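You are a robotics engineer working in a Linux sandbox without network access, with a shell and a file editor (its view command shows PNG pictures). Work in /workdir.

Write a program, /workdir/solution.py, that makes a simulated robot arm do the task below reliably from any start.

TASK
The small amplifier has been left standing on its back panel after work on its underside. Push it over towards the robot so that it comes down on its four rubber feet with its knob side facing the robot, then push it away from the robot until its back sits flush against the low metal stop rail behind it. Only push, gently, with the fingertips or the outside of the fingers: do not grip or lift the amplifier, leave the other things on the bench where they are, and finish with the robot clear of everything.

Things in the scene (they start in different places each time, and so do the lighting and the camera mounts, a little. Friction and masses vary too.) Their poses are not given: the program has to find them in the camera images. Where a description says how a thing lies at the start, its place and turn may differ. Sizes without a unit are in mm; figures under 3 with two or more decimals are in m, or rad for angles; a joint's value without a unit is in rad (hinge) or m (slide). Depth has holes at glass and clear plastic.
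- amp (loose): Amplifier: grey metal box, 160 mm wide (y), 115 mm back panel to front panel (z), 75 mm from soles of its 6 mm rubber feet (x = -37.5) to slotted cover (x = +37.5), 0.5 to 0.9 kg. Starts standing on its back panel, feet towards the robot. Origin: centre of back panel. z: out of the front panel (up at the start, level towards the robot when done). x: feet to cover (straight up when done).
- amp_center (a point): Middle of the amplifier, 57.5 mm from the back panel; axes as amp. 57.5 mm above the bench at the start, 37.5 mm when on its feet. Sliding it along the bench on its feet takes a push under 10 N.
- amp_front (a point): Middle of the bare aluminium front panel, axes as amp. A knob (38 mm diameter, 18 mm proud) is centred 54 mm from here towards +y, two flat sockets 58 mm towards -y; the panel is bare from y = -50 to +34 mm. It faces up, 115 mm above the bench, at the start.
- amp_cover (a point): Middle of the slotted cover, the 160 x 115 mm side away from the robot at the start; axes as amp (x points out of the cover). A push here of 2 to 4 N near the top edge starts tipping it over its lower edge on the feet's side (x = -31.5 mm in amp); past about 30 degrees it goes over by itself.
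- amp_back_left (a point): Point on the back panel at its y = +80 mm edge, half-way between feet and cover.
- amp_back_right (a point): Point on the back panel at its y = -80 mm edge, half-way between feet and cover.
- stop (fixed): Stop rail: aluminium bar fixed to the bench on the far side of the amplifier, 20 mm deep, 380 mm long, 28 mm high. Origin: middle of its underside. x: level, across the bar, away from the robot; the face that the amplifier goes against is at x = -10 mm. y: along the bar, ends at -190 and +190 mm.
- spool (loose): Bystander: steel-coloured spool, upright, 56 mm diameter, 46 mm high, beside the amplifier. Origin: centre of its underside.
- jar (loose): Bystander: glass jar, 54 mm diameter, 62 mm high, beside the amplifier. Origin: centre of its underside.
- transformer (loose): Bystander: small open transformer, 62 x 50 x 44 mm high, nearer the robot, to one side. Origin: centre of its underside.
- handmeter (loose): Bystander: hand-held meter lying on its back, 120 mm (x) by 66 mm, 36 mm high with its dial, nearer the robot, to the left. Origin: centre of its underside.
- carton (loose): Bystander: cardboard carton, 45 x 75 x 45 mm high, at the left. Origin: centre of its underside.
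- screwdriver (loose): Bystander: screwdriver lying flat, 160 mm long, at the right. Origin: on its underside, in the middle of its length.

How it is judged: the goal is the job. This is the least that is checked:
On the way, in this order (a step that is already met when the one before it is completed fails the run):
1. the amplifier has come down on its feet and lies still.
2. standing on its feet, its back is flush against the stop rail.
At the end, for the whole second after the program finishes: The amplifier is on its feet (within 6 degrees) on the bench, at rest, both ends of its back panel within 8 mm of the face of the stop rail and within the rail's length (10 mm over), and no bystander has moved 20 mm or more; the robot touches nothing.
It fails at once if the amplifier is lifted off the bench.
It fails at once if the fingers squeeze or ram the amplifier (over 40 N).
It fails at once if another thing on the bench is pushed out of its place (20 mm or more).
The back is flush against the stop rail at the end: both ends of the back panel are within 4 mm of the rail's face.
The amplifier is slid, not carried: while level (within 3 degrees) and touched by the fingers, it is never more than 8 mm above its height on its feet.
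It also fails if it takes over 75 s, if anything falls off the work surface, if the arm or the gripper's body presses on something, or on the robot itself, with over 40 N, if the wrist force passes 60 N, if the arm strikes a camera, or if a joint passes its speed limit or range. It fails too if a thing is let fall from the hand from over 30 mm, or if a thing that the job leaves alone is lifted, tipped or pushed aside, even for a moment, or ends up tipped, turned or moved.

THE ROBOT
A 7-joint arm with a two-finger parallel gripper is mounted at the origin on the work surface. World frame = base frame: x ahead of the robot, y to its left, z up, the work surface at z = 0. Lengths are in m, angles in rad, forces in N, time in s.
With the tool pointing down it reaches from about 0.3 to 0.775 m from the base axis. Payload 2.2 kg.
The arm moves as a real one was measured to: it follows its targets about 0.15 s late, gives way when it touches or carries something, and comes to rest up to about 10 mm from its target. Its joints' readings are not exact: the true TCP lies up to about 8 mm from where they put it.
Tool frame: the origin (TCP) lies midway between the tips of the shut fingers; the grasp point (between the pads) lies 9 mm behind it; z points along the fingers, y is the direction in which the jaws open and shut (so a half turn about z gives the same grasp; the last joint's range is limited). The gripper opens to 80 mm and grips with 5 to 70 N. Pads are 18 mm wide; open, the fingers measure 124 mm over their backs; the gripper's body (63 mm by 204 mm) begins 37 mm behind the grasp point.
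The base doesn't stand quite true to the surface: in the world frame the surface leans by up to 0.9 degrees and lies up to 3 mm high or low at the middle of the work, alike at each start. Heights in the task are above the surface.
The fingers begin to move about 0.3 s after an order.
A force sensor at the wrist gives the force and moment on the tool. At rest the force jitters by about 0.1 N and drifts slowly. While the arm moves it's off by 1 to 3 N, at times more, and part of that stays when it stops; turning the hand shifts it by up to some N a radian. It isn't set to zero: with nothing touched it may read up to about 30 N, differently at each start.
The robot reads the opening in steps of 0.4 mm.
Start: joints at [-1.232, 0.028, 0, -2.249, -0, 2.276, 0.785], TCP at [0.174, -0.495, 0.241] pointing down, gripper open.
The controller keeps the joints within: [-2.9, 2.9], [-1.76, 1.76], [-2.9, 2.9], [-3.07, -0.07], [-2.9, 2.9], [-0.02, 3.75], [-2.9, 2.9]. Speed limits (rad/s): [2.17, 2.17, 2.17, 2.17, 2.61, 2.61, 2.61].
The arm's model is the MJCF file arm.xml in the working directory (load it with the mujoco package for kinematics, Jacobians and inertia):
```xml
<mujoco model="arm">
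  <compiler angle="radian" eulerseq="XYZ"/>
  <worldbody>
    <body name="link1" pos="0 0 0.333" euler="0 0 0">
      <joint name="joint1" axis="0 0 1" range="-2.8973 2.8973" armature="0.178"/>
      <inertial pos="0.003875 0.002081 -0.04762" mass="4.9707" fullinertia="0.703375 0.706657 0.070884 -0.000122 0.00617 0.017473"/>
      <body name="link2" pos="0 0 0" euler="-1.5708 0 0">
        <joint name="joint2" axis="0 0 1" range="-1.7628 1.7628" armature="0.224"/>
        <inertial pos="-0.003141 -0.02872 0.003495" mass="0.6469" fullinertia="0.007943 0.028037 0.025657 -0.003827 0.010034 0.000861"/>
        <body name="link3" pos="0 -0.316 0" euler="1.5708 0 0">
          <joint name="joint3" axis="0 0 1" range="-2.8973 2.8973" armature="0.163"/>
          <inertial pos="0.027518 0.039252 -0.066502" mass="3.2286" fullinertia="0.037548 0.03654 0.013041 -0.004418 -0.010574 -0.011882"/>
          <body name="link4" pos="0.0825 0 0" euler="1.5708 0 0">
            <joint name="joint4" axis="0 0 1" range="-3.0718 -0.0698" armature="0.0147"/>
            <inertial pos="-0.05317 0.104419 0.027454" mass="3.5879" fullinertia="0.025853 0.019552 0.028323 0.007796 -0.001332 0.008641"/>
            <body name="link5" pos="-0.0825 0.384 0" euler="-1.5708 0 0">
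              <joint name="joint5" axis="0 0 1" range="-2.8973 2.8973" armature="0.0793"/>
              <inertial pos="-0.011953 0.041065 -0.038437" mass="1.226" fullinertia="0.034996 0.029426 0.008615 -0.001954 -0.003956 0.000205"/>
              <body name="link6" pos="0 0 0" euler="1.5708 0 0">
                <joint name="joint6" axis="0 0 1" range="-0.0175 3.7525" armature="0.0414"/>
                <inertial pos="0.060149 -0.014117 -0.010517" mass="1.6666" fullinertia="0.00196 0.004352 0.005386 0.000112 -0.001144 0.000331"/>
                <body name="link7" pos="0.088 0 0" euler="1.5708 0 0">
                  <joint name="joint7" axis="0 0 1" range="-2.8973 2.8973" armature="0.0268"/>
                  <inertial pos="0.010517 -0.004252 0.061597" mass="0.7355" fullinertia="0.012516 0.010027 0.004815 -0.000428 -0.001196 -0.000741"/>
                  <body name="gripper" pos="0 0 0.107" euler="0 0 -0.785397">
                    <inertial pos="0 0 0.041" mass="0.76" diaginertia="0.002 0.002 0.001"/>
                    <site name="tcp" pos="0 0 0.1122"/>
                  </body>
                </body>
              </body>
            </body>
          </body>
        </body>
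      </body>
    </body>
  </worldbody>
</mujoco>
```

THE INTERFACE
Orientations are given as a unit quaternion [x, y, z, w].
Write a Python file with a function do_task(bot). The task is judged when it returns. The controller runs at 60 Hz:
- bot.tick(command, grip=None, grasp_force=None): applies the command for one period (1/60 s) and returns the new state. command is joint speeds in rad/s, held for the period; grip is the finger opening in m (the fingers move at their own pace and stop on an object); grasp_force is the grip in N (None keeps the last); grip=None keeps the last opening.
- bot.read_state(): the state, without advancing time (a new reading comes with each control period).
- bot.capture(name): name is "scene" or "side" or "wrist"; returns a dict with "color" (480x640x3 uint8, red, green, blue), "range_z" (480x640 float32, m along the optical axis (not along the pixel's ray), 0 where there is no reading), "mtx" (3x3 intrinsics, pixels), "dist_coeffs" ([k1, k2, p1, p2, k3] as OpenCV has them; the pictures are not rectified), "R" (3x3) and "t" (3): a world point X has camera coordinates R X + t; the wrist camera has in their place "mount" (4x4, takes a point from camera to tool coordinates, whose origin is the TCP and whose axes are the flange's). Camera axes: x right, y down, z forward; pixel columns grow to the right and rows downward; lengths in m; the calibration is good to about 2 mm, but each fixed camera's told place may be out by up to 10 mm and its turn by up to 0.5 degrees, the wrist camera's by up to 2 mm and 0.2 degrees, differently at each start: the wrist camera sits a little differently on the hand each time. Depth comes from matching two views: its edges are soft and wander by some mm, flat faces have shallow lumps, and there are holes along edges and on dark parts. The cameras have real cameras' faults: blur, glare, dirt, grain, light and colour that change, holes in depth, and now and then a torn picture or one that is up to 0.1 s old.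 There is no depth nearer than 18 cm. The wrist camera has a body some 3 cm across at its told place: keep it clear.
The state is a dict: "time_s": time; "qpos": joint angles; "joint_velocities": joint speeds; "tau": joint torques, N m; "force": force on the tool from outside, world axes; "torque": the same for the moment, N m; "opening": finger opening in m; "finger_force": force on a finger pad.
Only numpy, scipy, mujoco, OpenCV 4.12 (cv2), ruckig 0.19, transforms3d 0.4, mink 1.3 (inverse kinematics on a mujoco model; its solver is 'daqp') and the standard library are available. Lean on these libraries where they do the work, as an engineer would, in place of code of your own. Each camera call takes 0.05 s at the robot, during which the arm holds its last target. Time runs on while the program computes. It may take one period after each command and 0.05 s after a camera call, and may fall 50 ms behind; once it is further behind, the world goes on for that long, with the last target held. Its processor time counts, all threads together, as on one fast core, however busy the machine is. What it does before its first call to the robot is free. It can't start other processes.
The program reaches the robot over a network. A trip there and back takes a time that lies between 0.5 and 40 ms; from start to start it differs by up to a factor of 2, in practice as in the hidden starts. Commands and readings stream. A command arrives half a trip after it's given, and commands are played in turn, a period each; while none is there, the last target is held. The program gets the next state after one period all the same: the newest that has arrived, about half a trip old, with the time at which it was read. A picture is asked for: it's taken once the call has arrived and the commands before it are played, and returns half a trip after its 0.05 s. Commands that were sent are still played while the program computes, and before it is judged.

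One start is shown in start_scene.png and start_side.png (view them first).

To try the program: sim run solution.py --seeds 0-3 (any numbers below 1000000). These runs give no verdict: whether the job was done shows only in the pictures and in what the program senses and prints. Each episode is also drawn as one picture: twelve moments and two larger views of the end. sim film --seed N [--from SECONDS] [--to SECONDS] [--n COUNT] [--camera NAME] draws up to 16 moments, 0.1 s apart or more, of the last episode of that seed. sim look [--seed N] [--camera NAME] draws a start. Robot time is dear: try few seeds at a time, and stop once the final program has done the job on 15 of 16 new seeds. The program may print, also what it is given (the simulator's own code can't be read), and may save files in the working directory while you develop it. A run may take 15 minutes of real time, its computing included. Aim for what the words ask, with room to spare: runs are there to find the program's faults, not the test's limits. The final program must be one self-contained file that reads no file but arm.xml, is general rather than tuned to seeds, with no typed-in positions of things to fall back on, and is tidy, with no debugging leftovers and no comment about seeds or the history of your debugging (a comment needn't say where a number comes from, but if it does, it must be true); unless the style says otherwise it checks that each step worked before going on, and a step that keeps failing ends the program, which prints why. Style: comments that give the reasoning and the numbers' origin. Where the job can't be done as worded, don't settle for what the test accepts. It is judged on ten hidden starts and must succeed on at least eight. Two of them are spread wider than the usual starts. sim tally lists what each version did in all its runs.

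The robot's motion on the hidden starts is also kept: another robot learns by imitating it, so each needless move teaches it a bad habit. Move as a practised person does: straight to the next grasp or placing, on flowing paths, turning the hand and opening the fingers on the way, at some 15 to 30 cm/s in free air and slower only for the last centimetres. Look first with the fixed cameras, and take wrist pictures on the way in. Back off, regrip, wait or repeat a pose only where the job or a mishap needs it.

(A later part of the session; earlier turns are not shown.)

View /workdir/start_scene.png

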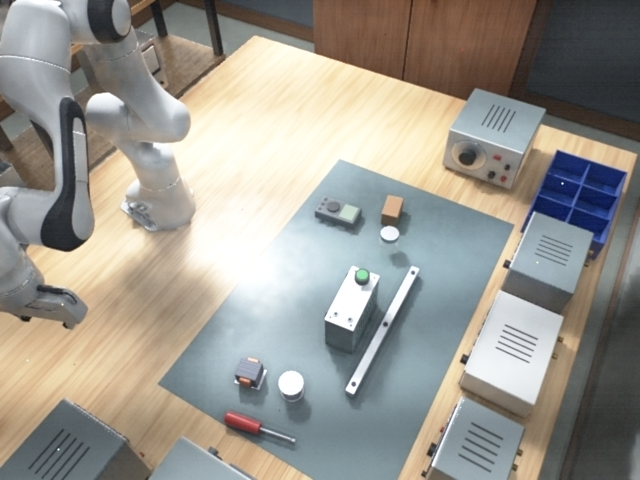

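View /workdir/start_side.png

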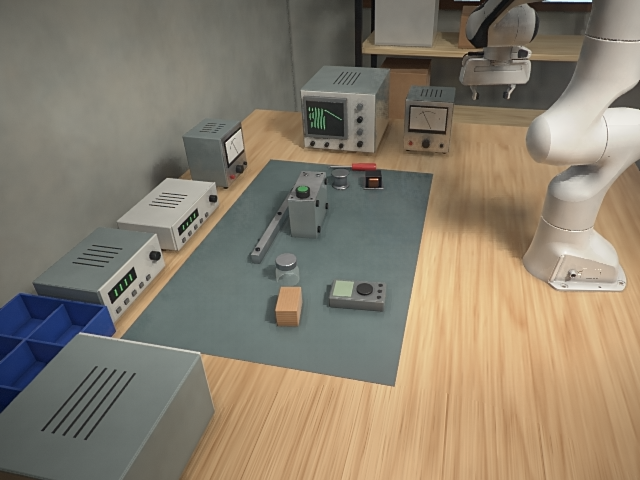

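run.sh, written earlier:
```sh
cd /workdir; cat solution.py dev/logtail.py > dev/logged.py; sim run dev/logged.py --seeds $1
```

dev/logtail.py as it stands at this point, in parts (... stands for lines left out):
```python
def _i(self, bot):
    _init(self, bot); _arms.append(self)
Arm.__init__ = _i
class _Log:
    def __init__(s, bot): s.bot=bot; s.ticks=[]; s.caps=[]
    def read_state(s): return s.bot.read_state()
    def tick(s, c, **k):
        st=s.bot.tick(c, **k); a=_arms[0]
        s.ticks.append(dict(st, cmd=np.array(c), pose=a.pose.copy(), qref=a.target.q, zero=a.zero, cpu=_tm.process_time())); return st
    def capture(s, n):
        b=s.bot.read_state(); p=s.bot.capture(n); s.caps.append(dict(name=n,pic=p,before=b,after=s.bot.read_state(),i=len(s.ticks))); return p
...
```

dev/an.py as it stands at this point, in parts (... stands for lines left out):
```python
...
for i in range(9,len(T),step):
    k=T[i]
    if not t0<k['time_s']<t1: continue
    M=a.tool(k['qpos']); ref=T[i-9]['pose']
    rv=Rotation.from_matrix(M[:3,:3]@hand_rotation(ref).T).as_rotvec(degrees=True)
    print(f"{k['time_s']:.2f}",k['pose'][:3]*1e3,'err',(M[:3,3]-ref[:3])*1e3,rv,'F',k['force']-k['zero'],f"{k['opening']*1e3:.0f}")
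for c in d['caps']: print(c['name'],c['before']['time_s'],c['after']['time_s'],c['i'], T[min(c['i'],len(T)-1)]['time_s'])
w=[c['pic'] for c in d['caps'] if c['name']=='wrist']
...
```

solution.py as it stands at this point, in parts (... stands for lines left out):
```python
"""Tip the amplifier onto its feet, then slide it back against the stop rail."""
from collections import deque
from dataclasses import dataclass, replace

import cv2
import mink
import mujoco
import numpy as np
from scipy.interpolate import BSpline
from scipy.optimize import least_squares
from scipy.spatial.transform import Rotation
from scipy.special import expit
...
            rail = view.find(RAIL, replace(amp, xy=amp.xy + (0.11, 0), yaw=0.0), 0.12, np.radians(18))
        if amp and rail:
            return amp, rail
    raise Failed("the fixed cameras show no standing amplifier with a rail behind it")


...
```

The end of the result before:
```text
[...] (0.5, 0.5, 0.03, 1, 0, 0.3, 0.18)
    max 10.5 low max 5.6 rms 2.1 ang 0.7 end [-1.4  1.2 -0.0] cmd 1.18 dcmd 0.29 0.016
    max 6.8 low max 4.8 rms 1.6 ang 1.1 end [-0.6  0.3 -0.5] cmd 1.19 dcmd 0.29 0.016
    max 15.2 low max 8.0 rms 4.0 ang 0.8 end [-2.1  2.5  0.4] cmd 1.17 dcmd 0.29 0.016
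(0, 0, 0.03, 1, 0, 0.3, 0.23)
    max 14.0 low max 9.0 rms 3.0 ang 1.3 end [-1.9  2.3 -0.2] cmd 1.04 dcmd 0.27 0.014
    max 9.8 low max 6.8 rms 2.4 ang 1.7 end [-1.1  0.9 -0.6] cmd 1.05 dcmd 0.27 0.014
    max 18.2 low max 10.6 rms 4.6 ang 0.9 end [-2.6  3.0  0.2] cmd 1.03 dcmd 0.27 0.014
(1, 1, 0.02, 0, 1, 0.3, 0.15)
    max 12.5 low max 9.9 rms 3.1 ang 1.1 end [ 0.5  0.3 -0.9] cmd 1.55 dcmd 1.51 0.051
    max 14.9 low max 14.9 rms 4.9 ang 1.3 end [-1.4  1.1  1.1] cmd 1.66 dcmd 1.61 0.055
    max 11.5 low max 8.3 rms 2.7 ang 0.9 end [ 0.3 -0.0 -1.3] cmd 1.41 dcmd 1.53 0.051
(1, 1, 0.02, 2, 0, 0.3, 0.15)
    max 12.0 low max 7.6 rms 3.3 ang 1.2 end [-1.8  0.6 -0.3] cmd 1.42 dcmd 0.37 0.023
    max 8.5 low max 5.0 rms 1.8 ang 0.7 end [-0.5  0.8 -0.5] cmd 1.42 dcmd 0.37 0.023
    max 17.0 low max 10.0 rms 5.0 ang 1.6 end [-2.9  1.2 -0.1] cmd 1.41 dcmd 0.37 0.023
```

```bash
cd /workdir; cp solution.py dev/v0.py; cat > solution.py <<'E'
"""Tip the amplifier onto its feet, then slide it back against the stop rail.

The fixed cameras find the amplifier and the rail. They and the arm's own readings
can be out by a centimetre or two together, so a wrist picture on the way in to each
push places the amplifier relative to the hand. Both pushes are made with two
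fingertips side by side: one point of contact would let the box swivel, two steer it.

Lengths are in m, angles in rad. A hand pose is (x, y, z, yaw, tilt); a positive tilt
swings the fingertips away from the robot. A route is a list of (hand pose, top speed).
"""
from collections import deque
from dataclasses import dataclass, replace

import cv2
import mink
import mujoco
import numpy as np
from scipy.interpolate import BSpline
from scipy.optimize import least_squares
from scipy.spatial.transform import Rotation
from scipy.special import expit

DT = 1 / 60
TRIES = 3


class Failed(Exception):
    """A step cannot be done; the message says why."""


@dataclass(frozen=True)
class Shape:
    """A box as it stands on the bench: depth away from the robot, width, height."""
    depth: float
    width: float
    height: float


# Sizes from the task. Standing, the body is 75 mm less the 6 mm feet deep.
STANDING = Shape(0.069, 0.160, 0.115)
LYING = Shape(0.115, 0.160, 0.075)
RAIL = Shape(0.020, 0.380, 0.028)


def axes(yaw):
    c, s = np.cos(yaw), np.sin(yaw)
    return np.array([[c, -s], [s, c]])


@dataclass(frozen=True)
class Place:
    """Where a box is: its middle, its turn, and the height of the bench under it."""
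    xy: np.ndarray
    yaw: float
    bench: float

    def world(self, ahead, left=0.0):
        return self.xy + axes(self.yaw) @ (ahead, left)

    def local(self, xy):
        return (xy - self.xy) @ axes(self.yaw)

    def hand(self, ahead, left, up, tilt):
        """A hand pose square to the box, given from its middle and the bench."""
        return np.r_[self.world(ahead, left), self.bench + up, self.yaw, tilt]


# ------------------------------------------------------------------ seeing
# Only depth is used: lighting and glare change the colours too much. Each thing is a
# flat rectangle of known size at a known height, so a fit has three unknowns, and it
# still holds when holes or the fingers hide a part.

CELL = 0.005   # grid of the coarse search; about two pixels of a fixed camera
RING = 0.020   # band round a box that has to be free at the height of its top


def outside(xy, pose, shape):
    """How far points lie outside a rectangle at pose (x, y, yaw); negative inside."""
    local = np.abs((xy - pose[:2]) @ axes(pose[2]))
    return np.maximum(local[..., 0] - shape.depth / 2, local[..., 1] - shape.width / 2)


def search(filled, free, shape, middle, spread, yaws):
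    """Coarse pose: the rectangle that is best filled inside and free all round."""
    radius = int((np.hypot(shape.depth, shape.width) / 2 + RING) / CELL)
    steps = np.round(np.broadcast_to(spread, 2) / CELL).astype(int)
    size = 2 * (steps + radius) + 1

    def count(xy):
        ij = np.round((xy - middle) / CELL).astype(int) + steps + radius
        ij = ij[(ij >= 0).all(axis=1) & (ij < size).all(axis=1)]
        return np.bincount(ij @ (size[1], 1), minlength=size.prod()).reshape(size)

    grid = np.sign(count(filled) - count(free)).astype(np.float32)
    cells = np.moveaxis(np.mgrid[-radius:radius + 1, -radius:radius + 1], 0, -1) * CELL
    found = []
    for yaw in yaws:
        distance = outside(cells, np.array([0, 0, yaw]), shape)
        inner, ring = distance <= 0, (distance > 0) & (distance < RING)
        template = (inner / inner.sum() - ring / ring.sum()).astype(np.float32)
        _, score, _, (j, i) = cv2.minMaxLoc(cv2.matchTemplate(grid, template, cv2.TM_CCORR))
        found.append((score, *(middle + ((i, j) - steps) * CELL), yaw))
    return np.array(max(found)[1:])


def refine(filled, free, shape, guess):
    """Settle the rectangle's edges between filled and free; None if it does not fit."""
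    xy = np.vstack([filled, free])
    close = outside(xy, guess, shape) < 1.5 * RING
    xy, solid = xy[close], (np.arange(len(close)) < len(filled))[close]

    def misfit(pose, points, labels, softness):
        # The weak pull to the guess holds a direction in which no edge is in view.
        return np.r_[expit(-outside(points, pose, shape) / softness) - labels, 20 * (pose - guess)[:2]]

    pose = guess
    for softness in (0.003, 0.0015):
        edge = np.abs(outside(xy, pose, shape)) < 5 * softness
        if edge.sum() < 50:
            return None
        pose = least_squares(misfit, pose, args=(xy[edge], solid[edge], softness),
                             x_scale=(1, 1, 10), method="lm", ftol=1e-4, max_nfev=40).x

    # A true match has a third or more of its top in view (counted in cm squares), hardly
    # a ray through it, and little else at its height round it. The few mm either side
    # of the edge are left out, as the depth is soft there.
    distance = outside(xy, pose, shape)
    inner, ring = solid[distance < -0.004], solid[(distance > 0.006) & (distance < RING)]
    seen = len(np.unique(np.floor(xy[solid & (distance < 0)] / 0.01) @ (1, 1000))) * 0.01 ** 2
    if seen < shape.depth * shape.width / 3 or inner.sum() <= 0.85 * len(inner) or ring.sum() >= 0.2 * len(ring):
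        return None
    return pose


class View:
    """One depth picture as world points, with heights taken from the bench it shows."""

    def __init__(self, picture, rotation, origin, stride):
        depth = picture["range_z"][::stride, ::stride]
        rows, cols = np.nonzero(depth > 0)
        self.origin, self.plane = origin, None
        if len(rows) < 1000:
            return
        pixels = np.c_[cols, rows].astype(np.float32)[:, None] * stride
        rays = cv2.undistortPoints(pixels, picture["mtx"], picture["dist_coeffs"])[:, 0]
        self.points = origin + (np.c_[rays, np.ones(len(rays))] * depth[rows, cols, None]) @ rotation.T

        # The bench: a plane through the low points in front of the robot, trimmed ever
        # tighter. 40 mm covers the bench's lean and the camera's error together.
        low = self.points[::5]
        low = low[(low[:, 0] > 0.2) & (np.hypot(low[:, 0], low[:, 1]) < 0.85) & (np.abs(low[:, 2]) < 0.04)]
        if len(low) < 100:
            return
        design = np.c_[low[:, :2], np.ones(len(low))]
        self.plane = np.array([0, 0, np.median(low[:, 2])])
        for band in (0.015, 0.008, 0.005, 0.004):
            near = np.abs(design @ self.plane - low[:, 2]) < band
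            self.plane = np.linalg.lstsq(design[near], low[near, 2], rcond=None)[0]

    def bench(self, xy):
        return xy @ self.plane[:2] + self.plane[2]

    def find(self, shape, middle, spread, yaw, turn):
        """The box within `spread` of `middle` and `turn` of `yaw`, or None."""
        if self.plane is None:
            return None
        # Filled: points at the height of the top (the knob is 18 mm above it).
        # Free: where the rays that end lower passed through the top's 10 mm layer.
        heights = self.points[:, 2] - self.bench(self.points[:, :2])
        floor = shape.height - 0.010
        filled = self.points[(heights > floor) & (heights < shape.height + 0.020), :2]
        lower = heights <= floor
        eye = self.origin[2] - self.bench(self.origin[:2])
        slopes = (self.points[lower, :2] - self.origin[:2]) / (eye - heights[lower, None])
        free = self.origin[:2] + np.vstack([slopes[::2] * (eye - floor), slopes[1::2] * (eye - shape.height)])

        step = 2 * CELL / shape.width   # turns the box's ends by one cell
        count = int(np.ceil(turn / step))
        guess = search(filled, free, shape, middle, spread, yaw + step * np.arange(-count, count + 1))
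        pose = refine(filled, free, shape, guess)
        return None if pose is None else Place(pose[:2], pose[2], self.bench(pose[:2]))

    def find_near(self, shape, place, spread=0.05, turn=0.25):
        return self.find(shape, place.xy, spread, place.yaw, turn)


def survey(bot):
    """Find the standing amplifier and the rail; the scene camera sees the rail best."""
    for name in ("scene", "side") * TRIES:
        picture = bot.capture(name)
        view = View(picture, picture["R"].T, -picture["R"].T @ picture["t"], stride=2)
        # All that the arm reaches in front of it (0.3 to 0.775 m), feet towards the robot.
        amp = view.find(STANDING, np.array([0.54, 0.0]), (0.24, 0.45), 0.0, np.radians(50))
        # The rail is on the far side: search the 0.3 m beyond the amplifier's middle.
        rail = amp and view.find(RAIL, amp.xy + (0.15, 0.0), (0.15, 0.20), 0.0, np.radians(30))
        if rail:
            return amp, rail
    raise Failed("the fixed cameras show no standing amplifier with a rail behind it")


# ------------------------------------------------------------------ moving

# Speeds in m/s: free air; taking a picture or closing in; pushing; meeting the rail.
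FAST, EASY, PUSH, CREEP = 0.26, 0.14, 0.07, 0.02
ACCELERATION = 0.6   # m/s^2, along the path and in its bends
SMOOTHING = 0.06     # s, takes the jerks out of the joint motion
BUMP = 16.0          # N: the heaviest slide (10 N) plus the sensor's error in motion

# 34 mm puts the fingertips (14 mm thick in the wrist pictures) 62 mm over their backs:
# as wide a base as fits the 84 mm of bare front panel with 11 mm to spare each side.
OPENING = 0.034

# The arm acts like springs and dampers from its target to each joint and to the hand,
# with dry friction. Fitted to a logged run, but for joints 3 and 5, which stay still:
# they have rough figures and need no allowance for friction.
JOINT_STIFFNESS = np.array([44, 42, 41, 25, 35, 28, 7.5])        # N m/rad
JOINT_DAMPING = np.array([6.5, 7.3, 7.6, 5.2, 2.6, 3.0, 0.8])    # N m s/rad
JOINT_FRICTION = np.array([0.9, 1.6, 0.0, 0.4, 0.0, 0.55, 0.2])  # N m
HAND_STIFFNESS = np.repeat([620, 6], 3)                          # N/m, N m/rad
HAND_DAMPING = np.repeat([32, 1], 3)                             # N s/m, N m s/rad


def hand_rotation(pose):
    """The tilt is kept in the arm's own vertical plane. Low over the bench the wrist is
    nearly straight, and any tilt out of that plane would swing joints 5 and 7 widely."""
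    bearing = np.arctan2(pose[1], pose[0])
    return Rotation.from_euler("ZYZ", (bearing, -pose[4], pose[3] - bearing)).as_matrix() * (1, -1, -1)


def flow(pose, velocity, route, end_speed):
    """Yield a hand pose per period along the route, carrying on from the present motion.

    The route's poses are the control points of a quadratic spline, which rounds the
    corners off and ends on the last pose.
    """
    speed = np.linalg.norm(velocity)
    start = np.r_[pose, max(speed, route[0][1])]
    onward = start + np.r_[0.12 * velocity, 0, 0, 0]   # keeps the heading for 0.12 s
    points = np.array([start, onward] + [np.r_[p, limit] for p, limit in route])
    spans = len(points) - 2
    curve = BSpline(np.r_[0, 0, 0:spans + 1, spans, spans], points, 2)(np.linspace(0, spans, 40 * spans))

    # Path length, with a radian counted as 0.1 m so that turns take their time too.
    s = np.r_[0, np.cumsum(np.linalg.norm(np.diff(curve, axis=0) * (1, 1, 1, 0.1, 0.1, 0), axis=1) + 1e-9)]
    bend = np.linalg.norm(np.gradient(np.gradient(curve[:, :3], s, axis=0), s, axis=0), axis=1)
    # The squared top speed everywhere, lowered so as to brake in time for what follows.
    cap = np.minimum(curve[:, 5] ** 2, ACCELERATION / (bend + 1e-6))
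    cap[-1] = end_speed ** 2
    cap = np.minimum.accumulate((cap + 2 * ACCELERATION * s)[::-1])[::-1] - 2 * ACCELERATION * s

    at = 0.0
    while at < s[-1]:
        speed = min(speed + ACCELERATION * DT, np.sqrt(max(np.interp(at, s, cap), 0.01 ** 2)))
        at += speed * DT
        if end_speed and at > s[-1]:
            return   # a short last step would lose the speed that the next route takes over
        yield np.array([np.interp(at, s, column) for column in curve.T[:5]])


class Arm:
    """Turns hand poses into joint commands, and reads the wrist's force and camera."""

    def __init__(self, bot):
        self.bot = bot
        model = mujoco.MjModel.from_xml_path("arm.xml")
        self.planned, self.measured = mink.Configuration(model), mink.Configuration(model)
        self.hand_task = mink.FrameTask("tcp", "site", position_cost=1.0, orientation_cost=0.2, lm_damping=0.1)
        self.plane_task = mink.PostureTask(model, cost=[0, 0, 0.05, 0, 0.05, 0, 0])
        self.plane_task.set_target(np.zeros(7))
        self.limits = [mink.ConfigurationLimit(model, min_distance_from_limits=0.06),
                       mink.VelocityLimit(model, {f"joint{i}": 1.4 for i in range(1, 8)})]

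        self.state = bot.read_state()
        self.planned.update(self.state["qpos"])
        self.smooth, self.sent = self.planned.q, self.planned.q
        self.speeds, self.lead = np.zeros(7), np.zeros(7)
        tool = self.tool(self.state["qpos"])
        self.pose = np.r_[tool[:3, 3], np.arctan2(tool[1, 0], tool[0, 0]), 0.0]
        self.velocity = np.zeros(3)
        self.forces = deque([self.state["force"]], maxlen=6)
        self.tare()

    def tool(self, joints):
        self.measured.update(joints)
        return self.measured.get_transform_frame_to_world("tcp", "site").as_matrix()

    def position(self):
        return self.tool(self.state["qpos"])[:3, 3]

    def tare(self):
        self.zero = np.mean(self.forces, axis=0)

    def force(self):
        return np.mean(self.forces, axis=0) - self.zero

    def stretch(self, acceleration):
        """How far the arm's springs must be stretched to drive the planned motion.

        Leading the target by this keeps the hand on its path. Contact forces are left
        out on purpose, so that the arm stays soft against whatever it meets.
        """
        model, data = self.planned.model, self.planned.data
        jacobian = self.planned.get_frame_jacobian("tcp", "site")
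        torque = np.zeros(7)
        mujoco.mj_makeM(model, data)
        mujoco.mj_mulM(model, data, torque, acceleration)
        torque += (np.diag(JOINT_DAMPING) + jacobian.T * HAND_DAMPING @ jacobian) @ self.speeds
        torque += JOINT_FRICTION * np.tanh(self.speeds / 0.03)
        return np.linalg.solve(np.diag(JOINT_STIFFNESS) + jacobian.T * HAND_STIFFNESS @ jacobian, torque)

    def step(self, pose):
        self.hand_task.set_target(
            mink.SE3.from_rotation_and_translation(mink.SO3.from_matrix(hand_rotation(pose)), pose[:3]))
        self.planned.integrate_inplace(mink.solve_ik(
            self.planned, [self.hand_task, self.plane_task], DT, "daqp", 1e-6, limits=self.limits), DT)

        acceleration = (self.planned.q - self.smooth) / SMOOTHING ** 2 - 2 * self.speeds / SMOOTHING
        self.speeds += acceleration * DT
        self.smooth += self.speeds * DT
        self.lead += (self.stretch(acceleration) - self.lead) * DT / SMOOTHING
        command = np.clip((self.smooth + self.lead - self.sent) / DT, -1.8, 1.8)   # limit: 2.17 rad/s
        self.sent += command * DT

        self.state = self.bot.tick(command, grip=OPENING)
        self.forces.append(self.state["force"])
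        self.velocity, self.pose = (pose - self.pose)[:3] / DT, pose

    def follow(self, route, end_speed=0.0, limit=BUMP):
        """Move along the route; False if a force over `limit` cut it short."""
        for pose in flow(self.pose, self.velocity, route, end_speed):
            self.step(pose)
            if np.linalg.norm(self.force()) > limit:
                return False
        return True

    def settle(self):
        """Brake, and let the arm catch up: it runs about 0.25 s behind the hand poses."""
        for _ in range(round(0.35 / DT)):
            self.step(self.pose + np.r_[0.7 * self.velocity * DT, 0, 0])

    def withdraw(self, route):
        """Leave a contact, on a route that is planned from where the hand really is."""
        self.velocity = np.zeros(3)
        self.follow(route, limit=np.inf)
        self.settle()
        self.tare()

    def look(self):
        """A wrist picture; in motion, it is taken about half-way through the call."""
        before = self.state["qpos"]
        picture = self.bot.capture("wrist")
        self.state = self.bot.read_state()
        camera = self.tool((before + self.state["qpos"]) / 2) @ picture["mount"]
        return View(picture, camera[:3, :3], camera[:3, 3], stride=4)

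    def look_for(self, find):
        """What `find` makes of a wrist picture. Only a bad picture stops the hand."""
        for _ in range(TRIES):
            found = find(self.look())
            if found:
                return found
            self.settle()
        return None


# ------------------------------------------------------------------ tipping

FINGER = 0.009       # from the TCP to the side of a fingertip: half the pad's width
LOOK_ABOVE = 0.120   # TCP over a top face; the camera is 91 mm higher and needs 180 mm
TIP_HEIGHT = 0.100   # 15 mm under the top edge: good leverage, room for error
TIP_TILT = np.radians(-6)    # the tips lead, and the gripper's body leans off the knob
PUSH_TILT = np.radians(10)   # the tips lead, so the panel is pushed low down
PUSH_SIDE = -0.008           # middle of the bare panel, which runs from -50 to +34 mm


def fallen(amp):
    """Where the standing amplifier lands after turning about its lower near edge."""
    return replace(amp, xy=amp.world(-(STANDING.depth + LYING.depth) / 2))


def tipping_route(amp):
    """Down behind the cover, then round the arc that the touched spot itself follows.

    On a level path the fingertips would drag down the cover and tend to slide the box.
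    It goes over by itself at about 30 degrees; the arc runs on to 40 to be sure.
    """
    behind = STANDING.depth / 2 + FINGER
    route = [(amp.hand(behind + 0.028, 0, STANDING.height + LOOK_ABOVE, TIP_TILT), FAST),
             (amp.hand(behind + 0.028, 0, TIP_HEIGHT, TIP_TILT), EASY),
             (amp.hand(behind + 0.010, 0, TIP_HEIGHT, TIP_TILT), PUSH)]
    for angle in np.radians([0, 10, 20, 30, 40]):
        ahead, up = axes(angle) @ (STANDING.depth, TIP_HEIGHT)
        route.append((amp.hand(behind - STANDING.depth + ahead, 0, up, TIP_TILT), PUSH))
    # On over the falling box to its front. The route ends level, with the cover in view,
    # so a late picture errs only along the push and not in height or to the side.
    down, height = fallen(amp), LYING.height + LOOK_ABOVE
    return route + [(down.hand(0.0, PUSH_SIDE, height, PUSH_TILT / 2), FAST),
                    (down.hand(-0.040, PUSH_SIDE, height, PUSH_TILT), FAST)]


def tip_over(arm, amp, rail):
    """Bring the amplifier down on its feet; return its place and the rail's."""
    for attempt in range(TRIES):
        # The picture is taken on the line of approach, 40 mm short of the box's middle.
        aside = np.clip(amp.local(arm.pose[:2])[1], -0.04, 0.04)
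        if not arm.follow([(amp.hand(-0.01, aside, STANDING.height + LOOK_ABOVE, 0.0), FAST)], EASY):
            raise Failed("the hand met something on its way to the amplifier")
        seen = arm.look_for(lambda view: view.find_near(STANDING, amp, spread=0.09 if attempt else 0.05))
        if not seen:
            raise Failed("the wrist camera shows the amplifier neither standing nor on its feet")
        if attempt == 0:
            # The fixed camera's error is the same for the rail as for the amplifier.
            rail = Place(rail.xy + seen.xy - amp.xy, rail.yaw, rail.bench + seen.bench - amp.bench)
        amp = seen

        arm.tare()
        if not arm.follow(tipping_route(amp), EASY):
            here = Place(arm.position()[:2], amp.yaw, amp.bench)
            arm.withdraw([(here.hand(0.02, 0, arm.pose[2] - amp.bench, TIP_TILT), EASY),
                          (here.hand(0.02, 0, STANDING.height + LOOK_ABOVE, 0.0), FAST)])
        down = arm.look_for(lambda view: view.find_near(LYING, fallen(amp), spread=0.06, turn=0.35))
        if down:
            return down, rail
        print("The amplifier did not go over.")
    raise Failed(f"the amplifier did not go over in {TRIES} pushes")


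# ------------------------------------------------------------------ sliding

# The gripper's body starts 46 mm behind the TCP, 48 mm above it at the panel when tilted:
# this is as low as the fingertips can push with the body 8 mm clear of the cover.
PUSH_HEIGHT = 0.035
FLUSH = 0.003   # largest gap seen at either end that is accepted; the task allows 4 mm


def at_panel(amp, gap=0.0, rise=0.0):
    """The hand pose with both fingertips `gap` from the bare part of the front panel."""
    pose = amp.hand(-LYING.depth / 2 - FINGER - gap, PUSH_SIDE, PUSH_HEIGHT + rise, PUSH_TILT)
    # Turned out of the arm's plane the hand rolls a little: keep its low end clear too.
    pose[2] += abs(hand_rotation(pose)[2, 1]) * LYING.width / 2
    return pose


def sliding_route(amp, rail):
    """Steer the amplifier square to the rail on its way there, to 5 mm short of it."""
    start = rail.local(amp.xy)
    travel = -(RAIL.depth + LYING.depth) / 2 - 0.005 - start[0]
    if travel < 0.02:
        return [(at_panel(amp), CREEP)]
    share = np.linspace(0, 1, 9)
    # Square with an eighth of the way left, so that no corner meets the rail first.
    yaws = (amp.yaw - rail.yaw) * np.clip(1 - share / 0.875, 0, 1)
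    # A box pushed from behind turns only if it also skids towards the outside of the
    # bend. Skidding 60 mm a radian (about half its depth) keeps the line of the push
    # between the fingertips, and 0.3 rad of skid is within their friction.
    stride = travel / (len(share) - 1)
    skid = np.clip(-0.060 * np.diff(yaws) / stride, -0.3, 0.3)
    aside = start[1] + np.r_[0, np.cumsum(np.tan((yaws[1:] + yaws[:-1]) / 2 + skid)) * stride]
    room = (RAIL.width - LYING.width) / 2 - 0.020   # end 20 mm inside the rail's length
    aside += (np.clip(aside[-1], -room, room) - aside[-1]) * share
    return [(at_panel(Place(rail.world(start[0] + travel * part, left), rail.yaw + yaw, amp.bench)), PUSH)
            for part, left, yaw in zip(share, aside, yaws)]


def press_home(arm, rail):
    """Creep on until the rail stops the amplifier."""
    forward, left = axes(rail.yaw).T
    # Swinging the box about a corner that came first takes up to 1.8 times the force
    # that slides it (feet's distance from the corner over the fingers' lever), and the
    # sensor may be out by 3 N. 20 N is half of what counts as ramming.
    firm = np.clip(1.8 * -arm.force()[:2] @ forward + 3, 10, 20)
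    track = deque(maxlen=round(0.2 / DT))
    # 80 mm covers such a swing and the arm's give of about 1.2 mm a newton.
    for _ in range(round(0.080 / CREEP / DT)):
        push, side = -arm.force()[:2] @ forward, arm.force()[:2] @ left
        track.append(arm.position()[:2] @ forward)
        if push > firm + 4 or (push > firm and np.ptp(track) < 0.0005):
            return
        # Yield to a sideways force beyond the sensor's error, at 4 mm/s a newton, or
        # friction could wedge the box askew between the fingertips and the rail.
        give = 0.004 * (side - np.clip(side, -3, 3))
        arm.step(arm.pose + np.r_[(CREEP * forward + give * left) * DT, 0, 0, 0])


def leave_panel(arm, amp):
    """Back straight off the panel, then rise to where the camera sees box and rail.

    The arm is sprung against the panel: rising before it is clear would drag the box up.
    """
    here = Place(arm.position()[:2], arm.pose[3], amp.bench)
    height = arm.pose[2] - amp.bench
    arm.withdraw([(here.hand(-0.005, 0, height, PUSH_TILT), EASY),
                  (here.hand(-0.030, 0, height, PUSH_TILT), EASY),
                  (here.hand(-0.030, 0, LYING.height + 0.02, PUSH_TILT), FAST),
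                  (here.hand(0.015, 0, LYING.height + LOOK_ABOVE, PUSH_TILT), FAST)])
    return replace(here, xy=here.world(FINGER + LYING.depth / 2, -PUSH_SIDE))


def back_corners(amp, rail):
    """The two ends of the back panel, from the middle of the rail's face."""
    return np.array([rail.local(amp.world(LYING.depth / 2, side * LYING.width / 2)) + (RAIL.depth / 2, 0)
                     for side in (1, -1)])


def slide_home(arm, amp, rail):
    """Push the amplifier flush against the rail; return the gaps seen at its two ends."""
    for _ in range(TRIES):
        # 32 mm from the panel is 14 mm clear of the knob.
        if arm.follow([(at_panel(amp, 0.032, 0.11), FAST), (at_panel(amp, 0.032), EASY),
                       (at_panel(amp, 0.012), PUSH)], PUSH):
            arm.tare()
            arm.follow(sliding_route(amp, rail), CREEP)   # if cut short, the rail came early
            press_home(arm, rail)
        expected = leave_panel(arm, amp)

        view = arm.look_for(lambda view: view.find_near(LYING, expected) and view)
        if not view:
            raise Failed("the wrist camera does not show the amplifier on its feet after the push")
        amp = view.find_near(LYING, expected)
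        rail = view.find_near(RAIL, rail, spread=0.025, turn=0.05)
        corners = back_corners(amp, rail)
        gaps = -corners[:, 0]
        if gaps.max() < FLUSH:
            return gaps
        print(f"Not flush yet: gaps of {gaps[0] * 1e3:.1f} and {gaps[1] * 1e3:.1f} mm.")
    raise Failed(f"the amplifier is not flush against the rail after {TRIES} pushes")


def do_task(bot):
    arm = Arm(bot)
    try:
        amp, rail = survey(bot)
        amp, rail = tip_over(arm, amp, rail)
        gaps = slide_home(arm, amp, rail)
        print(f"Done: on its feet, with gaps to the rail of {gaps[0] * 1e3:.1f} and {gaps[1] * 1e3:.1f} mm.")
    except Failed as why:
        arm.settle()
        print(f"Stopped: {why}.")
E
python - <<'E'
s=open('/workdir/dev/logtail.py').read()
s=s.replace('qref=a.target.q','qref=a.smooth.copy()')
s=s.replace('class _Log:','''_find = View.find
def _f(self, shape, *a):
    t=_tm.process_time(); p=_find(self, shape, *a)
    print(f"  find {shape.height}", None if p is None else f"{np.round(p.xy*1e3,1)} {np.degrees(p.yaw):.1f} z{p.bench*1e3:.1f}", f"{_tm.process_time()-t:.3f}s"); return p
View.find=_f
_ph=press_home
def press_home(arm, rail):
    t=arm.state['time_s']; f=arm.force(); r=_ph(arm, rail)
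    print(f"  press {t:.2f}-{arm.state['time_s']:.2f} F0 {f.round(1)} F1 {arm.force().round(1)} tcp {(rail.local(arm.position()[:2])*1e3).round(1)} z {arm.position()[2]*1e3:.1f}"); return r
class _Log:''')
open('/workdir/dev/logtail.py','w').write(s)
s=open('/workdir/dev/an.py').read()
s=s.replace("M=a.tool(k['qpos']); ref=T[i-9]['pose']","M=a.tool(k['qpos']); R=np.array([x['pose'] for x in T[max(0,i-26):i-7]]); n=np.linalg.norm(R[:,:3]-M[:3,3],axis=1).argmin(); ref=R[n]")
s=s.replace("""k['pose'][:3]*1e3,'err'""","""M[:3,3]*1e3,f"v{np.linalg.norm(M[:3,3]-a.tool(T[i-3]['qpos'])[:3,3])*2000:.0f}",len(R)-n+7,'err'""")
open('/workdir/dev/an.py','w').write(s)
E
bash dev/run.sh 2; python dev/an.py 455512 8
```

```text
seed 2: ran (14.63 s, 0.17 s of it while the program computed)
  peaks (forces smoothed over 0.04 s; joint_speed as a share of its limit): {'wrist_N': 20.44, 'joint_speed': 0.54}
  printed:
      find 0.115 [607.    5.3] -21.3 z-0.0 0.049s
      find 0.028 [694.4 -20.6] -6.0 z-1.2 0.180s
      find 0.115 [615.1  -4.4] -20.2 z-1.0 0.028s
      find 0.075 [522.8  32.4] -20.6 z-0.2 0.036s
      press 9.72-11.15 F0 [-7.3  1.5  5.8] F1 [-16.5   1.    8.4] tcp [-134.5    9. ] z 37.1
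      find 0.075 [637.6  -5.5] -5.5 z-0.2 0.040s
      find 0.075 [637.6  -5.5] -5.5 z-0.2 0.032s
      find 0.028 [704.  -29.5] -5.1 z0.3 0.024s
    Done: on its feet, with gaps to the rail of 0.1 and 1.2 mm.
    T 13.075
    log 455512
seed 2 drawn, picture: /workdir/pics/film_8_2.png
1 run
0.36 [ 174.3 -494.5  240.8] v0 9 err [-0.0  0.0 -0.0] [ 0.1  0.0 -0.0] F [-0.0 -0.1  0.1] 80
0.49 [ 176.8 -492.4  240.0] v5 11 err [ 0.2 -0.5 -0.8] [0.2 0.1 0.1] F [-0.6 -1.2 -0.4] 80
0.62 [ 186.9 -482.4  239.5] v13 11 err [ 1.2 -0.8 -1.1] [0.3 0.1 0.3] F [-1.0 -0.2  0.3] 75
0.76 [ 204.0 -464.1  240.2] v21 11 err [ 2.2 -0.9 -0.2] [0.2 0.1 0.2] F [-0.1 -1.2 -0.4] 62
0.89 [ 225.8 -438.8  240.6] v26 11 err [ 2.0 -0.7  0.5] [0.1 0.0 0.1] F [ 1.2 -1.4  1.1] 49
1.02 [ 247.8 -412.1  240.3] v26 11 err [1.4 0.2 0.5] [0.1 0.0 0.1] F [ 0.5 -0.2  0.9] 36
1.16 [ 269.4 -386.2  239.7] v25 11 err [0.3 0.3 0.2] [0.1 0.1 0.1] F [-0.8 -0.7  0.5] 34
1.29 [ 291.5 -360.5  239.1] v25 11 err [-0.2  0.1 -0.1] [0.2 0.2 0.1] F [ 0.9 -1.8  0.2] 34
1.43 [ 313.9 -334.7  238.6] v26 11 err [-0.5  0.2 -0.3] [0.3 0.3 0.1] F [ 0.2 -1.2 -1.8] 34
1.56 [ 336.4 -308.9  238.0] v26 11 err [-0.6  0.1 -0.4] [0.3 0.3 0.1] F [-0.0  1.3 -0.7] 34
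1.69 [ 358.3 -282.9  237.8] v26 11 err [-1.3  0.3 -0.3] [0.3 0.4 0.0] F [ 0.6 -0.7 -0.7] 34
1.82 [ 379.8 -256.5  236.6] v25 11 err [-2.5  0.9 -1.2] [0.3 0.5 0.0] F [ 1.0  0.4 -1.3] 34
1.96 [ 402.9 -231.4  235.2] v26 11 err [-2.1  0.1 -2.4] [0.3 0.6 0.0] F [-1.0 -0.2  0.4] 34
2.09 [ 426.4 -206.4  234.1] v26 11 err [-1.2 -0.6 -3.1] [ 0.3  0.6 -0.0] F [ 0.8  0.1 -0.3] 34
2.23 [ 449.7 -180.9  233.5] v26 11 err [-0.6 -1.0 -3.4] [ 0.2  0.5 -0.0] F [-0.0  1.2 -0.9] 34
2.36 [ 472.9 -155.3  233.1] v26 11 err [ 0.0 -1.2 -3.5] [ 0.1  0.3 -0.0] F [-0.1  0.7 -0.1] 34
2.49 [ 495.4 -129.5  232.7] v26 11 err [-0.1 -1.2 -3.5] [ 0.1  0.2 -0.1] F [-0.5 -0.1 -0.1] 34
2.62 [ 517.8 -103.6  232.5] v26 11 err [-0.3 -1.2 -3.4] [ 0.0  0.2 -0.1] F [-0.0 -0.5  0.1] 34
2.76 [540.2 -77.8 232.3] v26 11 err [-0.6 -1.2 -3.2] [ 0.0  0.2 -0.1] F [ 0.3  1.6 -1.9] 34
2.99 [575.9 -37.2 231.8] v66 8 err [ 5.8  5.9 -3.4] [0.0 0.2 0.8] F [2.1 0.3 2.2] 34
3.12 [584.8 -29.6 230.0] v5 9 err [ 1.3 -1.5 -4.9] [0.0 0.5 0.1] F [ 0.4 -0.4  1.1] 34
3.26 [594.0 -27.2 231.4] v10 12 err [ 1.9 -4.1 -3.4] [0.0 0.5 0.2] F [-1.2 -1.4  1.0] 34
3.39 [615.0 -22.7 233.6] v19 12 err [-0.6 -2.6 -1.0] [0.0 0.4 0.2] F [-0.6 -0.2  2.9] 34
3.52 [642.8 -23.2 232.4] v20 12 err [-0.9 -0.1 -1.7] [ 0.0  0.2 -0.1] F [ 1.9 -0.0  3.3] 34
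3.66 [663.2 -25.1 222.8] v16 11 err [-1.0  1.3 -2.6] [-0.0  0.1 -0.1] F [ 0.8 -1.2  2.0] 34
3.79 [675.5 -27.0 204.5] v18 10 err [-1.6  1.4 -0.1] [-0.0  0.2 -0.2] F [ 0.6 -0.3  2.8] 34
3.92 [679.4 -27.7 178.5] v21 11 err [-2.3  1.3 -1.2] [ 0.0  0.9 -0.2] F [1.2 0.3 2.5] 34
4.06 [681.7 -27.8 152.2] v19 11 err [-0.3  1.3 -0.8] [-0.0  0.8 -0.2] F [ 2.2 -0.5 -0.0] 34
4.19 [681.1 -27.8 128.5] v17 11 err [-0.2  1.0 -0.8] [-0.0  0.6 -0.2] F [0.2 0.0 1.9] 34
4.33 [678.7 -27.7 109.0] v13 11 err [-0.4  0.3 -0.4] [-0.0  0.5 -0.2] F [ 1.4 -0.7  0.8] 34
4.46 [675.3 -27.2  98.3] v6 11 err [ 0.7 -0.8 -1.0] [-0.0  0.3 -0.2] F [-0.0 -0.2  1.2] 34
4.59 [670.6 -24.1  96.9] v6 14 err [ 0.1  0.7 -2.1] [-0.0  0.0  0.0] F [ 1.0 -0.6  1.5] 34
4.72 [661.1 -19.7  98.9] v8 14 err [ 0.4  1.5 -0.1] [-0.0  0.0  0.1] F [ 1.0 -0.5  1.9] 34
4.86 [652.4 -16.7 102.5] v7 13 err [1.1 1.1 0.5] [-0.0 -0.1  0.1] F [ 3.3 -0.7  0.1] 34
4.99 [646.0 -14.2 106.6] v6 14 err [1.5 1.1 0.8] [-0.0 -0.4  0.1] F [ 2.4 -0.8  0.3] 34
5.12 [638.7 -11.4 110.6] v7 15 err [1.0 1.3 1.2] [-0.0 -0.4  0.1] F [ 2.8 -1.3  1.5] 34
5.26 [630.4  -8.2 114.3] v7 15 err [0.9 1.6 1.4] [-0.0 -0.4  0.1] F [ 2.9 -0.3  2.8] 34
5.39 [621.7  -4.8 117.4] v7 14 err [1.5 1.5 1.4] [-0.0 -0.3  0.1] F [1.8 0.7 2.5] 34
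5.53 [612.6  -1.4 119.7] v8 14 err [1.0 1.7 1.6] [-0.0 -0.3  0.1] F [ 0.6 -0.1  3.2] 34
5.66 [602.8   1.7 120.5] v8 13 err [0.9 1.3 1.0] [-0.0 -0.1  0.1] F [ 0.7 -0.5  1.9] 34
5.79 [592.7   4.5 119.7] v8 12 err [ 0.7  0.5 -0.3] [0.0 0.0 0.1] F [ 0.6 -0.1  1.1] 34
5.92 [584.4   7.1 121.8] v7 13 err [-0.2  0.5 -0.3] [ 0.0 -0.1  0.1] F [ 0.0 -1.3  1.4] 34
6.06 [576.6   9.1 129.6] v9 13 err [0.2 0.3 0.7] [ 0.0 -0.2  0.1] F [ 0.0 -0.8  2.4] 34
6.19 [567.5  11.2 141.0] v12 12 err [ 1.3 -0.1  0.8] [ 0.0 -0.1  0.1] F [ 0.5 -0.6  1.4] 34
6.33 [556.4  13.7 155.5] v15 12 err [1.1 0.1 1.4] [ 0.0 -0.3  0.1] F [ 0.7 -0.0  1.1] 34
6.46 [541.7  17.7 173.2] v19 12 err [1.1 0.6 1.6] [ 0.0 -0.4  0.1] F [ 1.9 -0.1  2.3] 34
6.68 [501.0  30.0 193.9] v61 8 err [-4.8  2.5  2.1] [ 0.1 -0.9  0.1] F [-0.9  0.3  0.7] 34
6.82 [483.1  33.9 195.7] v10 8 err [-1.8 -1.1  1.9] [ 0.0 -0.5  0.0] F [ 1.1 -0.1  2.9] 34
6.95 [471.5  37.7 190.1] v13 11 err [-1.7 -1.9  0.1] [ 0.0 -0.6 -0.0] F [ 1.4 -1.1  3.1] 34
7.08 [453.4  47.0 174.1] v21 11 err [ 1.7 -1.7 -0.4] [-0.0 -0.0  0.0] F [0.4 0.1 2.4] 34
7.22 [436.0  54.5 154.5] v20 11 err [-1.7 -0.5 -0.3] [-0.1  0.3  0.0] F [0.0 0.1 2.5] 34
7.35 [427.2  57.8 126.8] v23 11 err [-2.5 -0.8  1.2] [-0.1  0.5 -0.0] F [-1.5  0.0  1.7] 34
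7.48 [424.6  58.3  95.9] v23 11 err [-3.2 -1.2 -0.9] [-0.1  0.6 -0.0] F [ 0.6 -1.3  1.2] 34
7.62 [425.7  58.4  69.6] v18 10 err [-3.7 -0.5  0.6] [-0.1  0.7 -0.0] F [ 0.5 -1.4  2.2] 34
7.75 [430.9  58.3  50.3] v14 11 err [-2.7  1.0 -1.9] [-0.0  0.7 -0.1] F [-0.0  0.3 -1.0] 34
7.88 [439.6  55.0  39.5] v10 12 err [-1.6  0.6 -3.1] [-0.1  0.7 -0.1] F [-0.6 -0.8 -0.1] 34
8.02 [451.4  50.8  38.3] v9 11 err [-0.6  0.4 -2.4] [ 0.0  0.2 -0.1] F [ 0.6 -0.1  1.2] 34
8.15 [457.3  48.2  38.5] v1 14 err [ 0.4 -0.3 -2.3] [-0.1  0.3  0.3] F [-8.3  3.1  8.5] 34
8.28 [458.4  47.0  38.4] v3 20 err [-0.2 -0.5 -2.4] [-0.2  0.8  1.1] F [-5.5  2.5  0.5] 34
8.42 [466.0  40.9  38.3] v8 19 err [-0.9 -0.5 -2.2] [-0.2  0.8  1.2] F [-5.0  2.5  3.0] 34
8.55 [474.2  35.1  38.2] v7 18 err [-1.0 -0.4 -1.8] [-0.2  0.8  1.2] F [-5.4  3.4  3.4] 34
8.68 [481.5  30.2  38.1] v6 19 err [-0.3 -0.7 -1.6] [-0.3  0.8  1.4] F [-6.0  3.2  3.9] 34
8.82 [488.8  25.4  37.9] v7 19 err [-0.5 -0.5 -1.3] [-0.3  0.8  1.4] F [-6.2  2.3  4.1] 34
8.95 [496.4  20.7  37.7] v7 19 err [-0.6 -0.3 -1.1] [-0.2  0.9  1.4] F [-7.3  2.9  3.8] 34
9.08 [504.1  16.1  37.6] v7 19 err [-0.7 -0.2 -0.8] [-0.2  0.9  1.4] F [-6.6  2.5  4.3] 34
9.22 [511.8  11.7  37.4] v7 20 err [ 0.2 -0.7 -0.6] [-0.3  0.9  1.6] F [-6.5  2.8  3.8] 34
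9.35 [519.7   7.3  37.3] v7 20 err [ 0.1 -0.6 -0.3] [-0.2  0.9  1.6] F [-6.6  3.0  6.0] 34
9.48 [527.6   3.2  37.1] v7 20 err [-0.0 -0.5 -0.1] [-0.2  1.0  1.6] F [-7.6  2.8  5.0] 34
9.62 [535.6  -0.7  37.0] v7 20 err [-0.1 -0.4  0.2] [-0.2  1.0  1.5] F [-8.0  2.0  5.3] 34
9.75 [544.0  -3.8  37.0] v7 20 err [0.1 0.5 0.6] [-0.1  1.0  1.1] F [-7.5  1.1  5.3] 34
9.88 [552.6  -5.6  37.0] v6 20 err [-0.1  1.4  0.8] [-0.0  1.1  0.6] F [-7.3  1.0  4.9] 34
10.02 [557.7  -6.1  36.9] v3 24 err [0.5 1.8 0.8] [0.0 1.0 0.4] F [-8.4  0.9  6.7] 34
10.15 [559.7  -6.2  36.9] v1 26 err [-4.1  2.6  0.8] [0.1 1.0 0.3] F [-8.0  0.6  5.0] 34
10.28 [562.0  -6.4  36.9] v2 26 err [-4.8  2.7  0.8] [0.1 0.9 0.2] F [-7.7  0.6  4.8] 34
10.42 [564.8  -6.7  36.9] v2 26 err [-4.7  2.7  0.8] [0.1 0.9 0.2] F [-8.0  0.7  5.1] 34
10.55 [567.5  -6.9  36.9] v2 26 err [-4.6  2.8  0.8] [0.1 0.9 0.2] F [-7.5  0.9  4.6] 34
10.68 [569.5  -7.2  36.8] v1 26 err [-5.3  2.8  0.7] [0.1 1.0 0.2] F [-10.8   1.3   7.2] 34
10.82 [569.5  -7.2  36.9] v0 26 err [-7.9  3.1  0.8] [0.1 1.3 0.2] F [-11.7   0.8   6.8] 34
10.95 [569.6  -7.2  37.0] v0 26 err [-10.5   3.3   0.9] [0.1 1.6 0.2] F [-13.8   0.8   7.5] 34
11.08 [569.7  -7.3  37.1] v0 26 err [-13.1   3.5   1.0] [0.1 2.0 0.2] F [-16.1   1.0   8.5] 34
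11.22 [569.8  -7.5  37.2] v0 26 err [-15.6   3.6   1.1] [0.1 2.3 0.1] F [-18.0   1.1   9.1] 34
11.35 [569.9  -7.8  37.2] v0 26 err [-18.2   3.5   1.2] [0.1 2.5 0.1] F [-16.3   0.5   6.9] 34
11.48 [569.6  -7.8  37.0] v0 8 err [-12.6   2.1   1.0] [0.1 2.3 0.1] F [-7.9  0.8  4.2] 34
11.62 [567.7  -7.7  36.4] v3 9 err [ 1.1 -0.3  0.4] [0.0 0.7 0.1] F [1.5 0.3 0.5] 34
11.75 [556.0  -6.8  33.7] v10 12 err [ 0.3 -0.9 -2.3] [-0.0  0.1  0.2] F [0.4 0.5 0.6] 34
11.88 [546.0  -5.9  36.6] v7 13 err [-0.7 -0.9 -1.4] [-0.0  0.1  0.3] F [-0.4 -0.5 -0.5] 34
12.02 [544.7  -5.7  52.9] v15 12 err [ 4.1 -1.3  0.1] [-0.0 -0.7  0.3] F [-0.4  0.1 -0.3] 34
12.15 [546.4  -5.7  78.2] v21 11 err [ 4.7 -1.2 -1.9] [-0.1 -0.7  0.3] F [ 1.0  0.9 -0.3] 34
12.28 [551.7  -5.8 108.1] v24 11 err [ 1.6 -0.4 -1.7] [-0.0 -0.4  0.3] F [-0.3 -0.6  1.3] 34
12.42 [562.0  -5.9 139.2] v25 11 err [ 0.3  0.6 -1.7] [-0.0 -0.2  0.3] F [-0.2  0.9  1.6] 34
12.55 [573.3  -6.1 166.8] v21 12 err [1.2 1.5 0.7] [-0.0 -0.1  0.3] F [ 1.0 -0.9  1.1] 34
12.68 [581.5  -6.7 184.8] v12 12 err [ 1.0  1.8 -0.6] [ 0.0 -0.0  0.2] F [0.5 0.0 2.3] 34
12.82 [585.5  -7.0 192.1] v4 14 err [ 1.6  1.9 -1.0] [ 0.0 -0.1  0.2] F [0.4 0.4 1.6] 34
12.95 [585.9  -7.0 192.6] v0 22 err [ 2.0  1.9 -0.5] [ 0.0 -0.1  0.2] F [ 0.3 -0.2  1.0] 34
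scene 0.0 0.075 0 0.2083
wrist 2.8417 2.9417 159 2.9583
wrist 6.5417 6.6333 375 6.65
wrist 12.9833 13.075 756 12.9833
scene 13.075 13.1667 756 12.9833
side 13.1667 13.2583 756 12.9833
```

View /workdir/pics/film_8_2.png

```bash
cd /workdir; python dev/an.py 455512 1 7.95 8.45; sim film --seed 2 --from 7.8 --to 10.5 --n 8 --camera wrist
```

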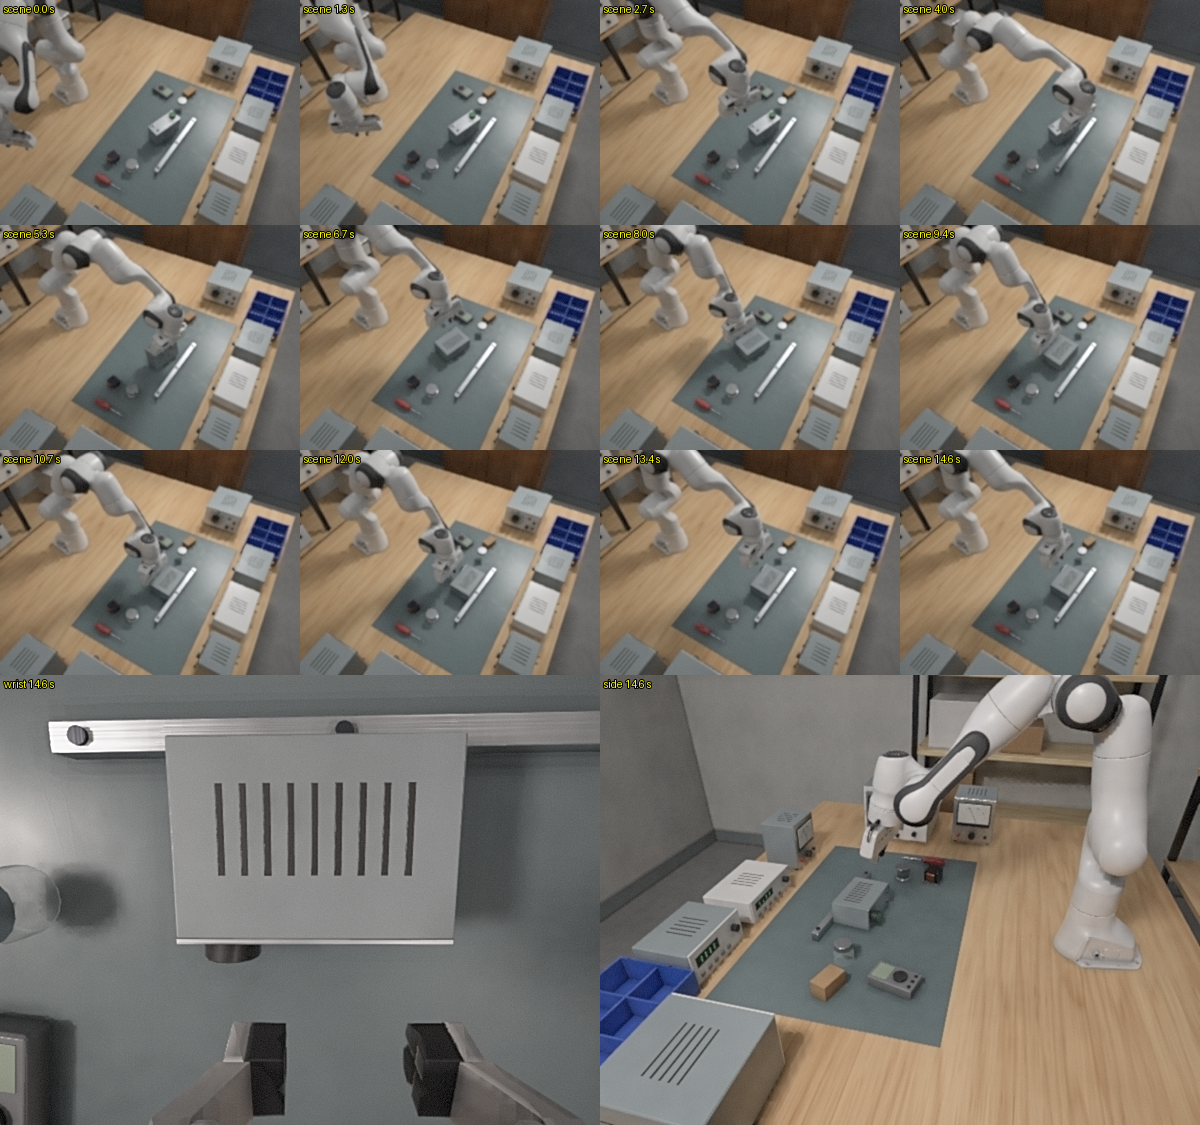

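```text
7.97 [446.9  52.3  38.1] v10 12 err [-0.4  0.1 -3.0] [-0.0  0.4 -0.1] F [ 0.1 -0.6  0.5] 34
7.98 [448.4  51.8  38.1] v10 12 err [-0.1  0.1 -2.8] [-0.0  0.3 -0.1] F [-0.2  0.3  1.0] 34
8.00 [449.9  51.3  38.2] v10 12 err [ 0.3  0.0 -2.7] [-0.0  0.2 -0.1] F [0.4 0.1 1.3] 34
8.02 [451.4  50.8  38.3] v9 11 err [-0.6  0.4 -2.4] [ 0.0  0.2 -0.1] F [ 0.6 -0.1  1.2] 34
8.03 [452.7  50.4  38.5] v9 11 err [-0.5  0.4 -2.2] [ 0.0  0.1 -0.1] F [0.3 0.3 0.9] 34
8.05 [454.0  49.9  38.6] v9 11 err [-0.4  0.4 -2.0] [ 0.0  0.0 -0.1] F [0.6 0.5 1.2] 34
8.07 [455.1  49.5  38.7] v8 11 err [-0.3  0.4 -1.9] [ 0.0  0.0 -0.1] F [-0.0  0.5  1.5] 34
8.08 [456.2  49.1  38.8] v7 11 err [-0.1  0.3 -1.9] [ 0.0 -0.0 -0.0] F [-0.0  0.6  1.4] 34
8.10 [456.9  48.6  38.8] v6 11 err [-0.0  0.1 -2.0] [-0.0  0.0  0.0] F [-4.8  2.9  5.8] 34
8.12 [457.2  48.4  38.6] v5 12 err [ 0.2 -0.1 -2.1] [-0.0  0.1  0.1] F [-6.6  3.5  7.6] 34
8.13 [457.3  48.3  38.6] v3 13 err [ 0.4 -0.2 -2.2] [-0.1  0.2  0.2] F [-7.6  3.6  7.8] 34
8.15 [457.3  48.2  38.5] v1 14 err [ 0.4 -0.3 -2.3] [-0.1  0.3  0.3] F [-8.3  3.1  8.5] 34
8.17 [457.3  48.2  38.4] v1 15 err [ 0.3 -0.3 -2.4] [-0.1  0.4  0.4] F [-8.5  3.1  8.4] 34
8.18 [457.3  48.2  38.4] v0 16 err [ 0.3 -0.3 -2.4] [-0.1  0.5  0.6] F [-8.8  3.6  8.1] 34
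8.20 [457.2  48.1  38.3] v0 17 err [ 0.3 -0.3 -2.5] [-0.2  0.6  0.7] F [-10.1   4.4   9.6] 34
8.22 [457.3  48.1  38.3] v0 18 err [ 0.4 -0.4 -2.5] [-0.2  0.7  0.8] F [-9.7  3.8  8.5] 34
8.23 [457.4  47.9  38.3] v1 18 err [-0.3 -0.1 -2.5] [-0.2  0.7  0.8] F [-9.1  4.1  7.3] 34
8.25 [457.6  47.7  38.3] v1 19 err [-0.1 -0.3 -2.5] [-0.2  0.8  0.9] F [-7.4  3.6  4.2] 34
8.27 [457.9  47.4  38.4] v2 20 err [ 0.2 -0.6 -2.4] [-0.2  0.8  1.1] F [-6.2  2.9  1.1] 34
8.28 [458.4  47.0  38.4] v3 20 err [-0.2 -0.5 -2.4] [-0.2  0.8  1.1] F [-5.5  2.5  0.5] 34
8.30 [459.1  46.4  38.5] v4 20 err [-0.4 -0.4 -2.4] [-0.3  0.8  1.1] F [-4.9  3.0  0.3] 34
8.32 [459.9  45.7  38.5] v5 20 err [-0.6 -0.4 -2.4] [-0.3  0.8  1.1] F [-4.8  2.8  0.6] 34
8.33 [460.8  45.0  38.4] v6 20 err [-0.6 -0.5 -2.3] [-0.3  0.8  1.2] F [-5.0  2.9  1.6] 34
8.35 [461.8  44.1  38.4] v7 20 err [-0.6 -0.7 -2.4] [-0.3  0.8  1.2] F [-5.5  3.4  2.3] 34
8.37 [462.8  43.3  38.4] v8 20 err [-0.5 -0.8 -2.3] [-0.3  0.8  1.2] F [-6.2  3.2  3.1] 34
8.38 [463.8  42.5  38.3] v8 20 err [-0.3 -0.9 -2.3] [-0.3  0.8  1.2] F [-5.6  3.3  3.3] 34
8.40 [464.9  41.7  38.3] v8 19 err [-1.1 -0.4 -2.2] [-0.2  0.8  1.1] F [-5.2  3.3  3.1] 34
8.42 [466.0  40.9  38.3] v8 19 err [-0.9 -0.5 -2.2] [-0.2  0.8  1.2] F [-5.0  2.5  3.0] 34
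8.43 [467.1  40.1  38.3] v8 19 err [-0.8 -0.6 -2.1] [-0.3  0.8  1.2] F [-5.0  2.4  2.5] 34
scene 0.0 0.075 0 0.2083
wrist 2.8417 2.9417 159 2.9583
wrist 6.5417 6.6333 375 6.65
wrist 12.9833 13.075 756 12.9833
scene 13.075 13.1667 756 12.9833
side 13.1667 13.2583 756 12.9833
picture: /workdir/pics/part_1_2.png
```

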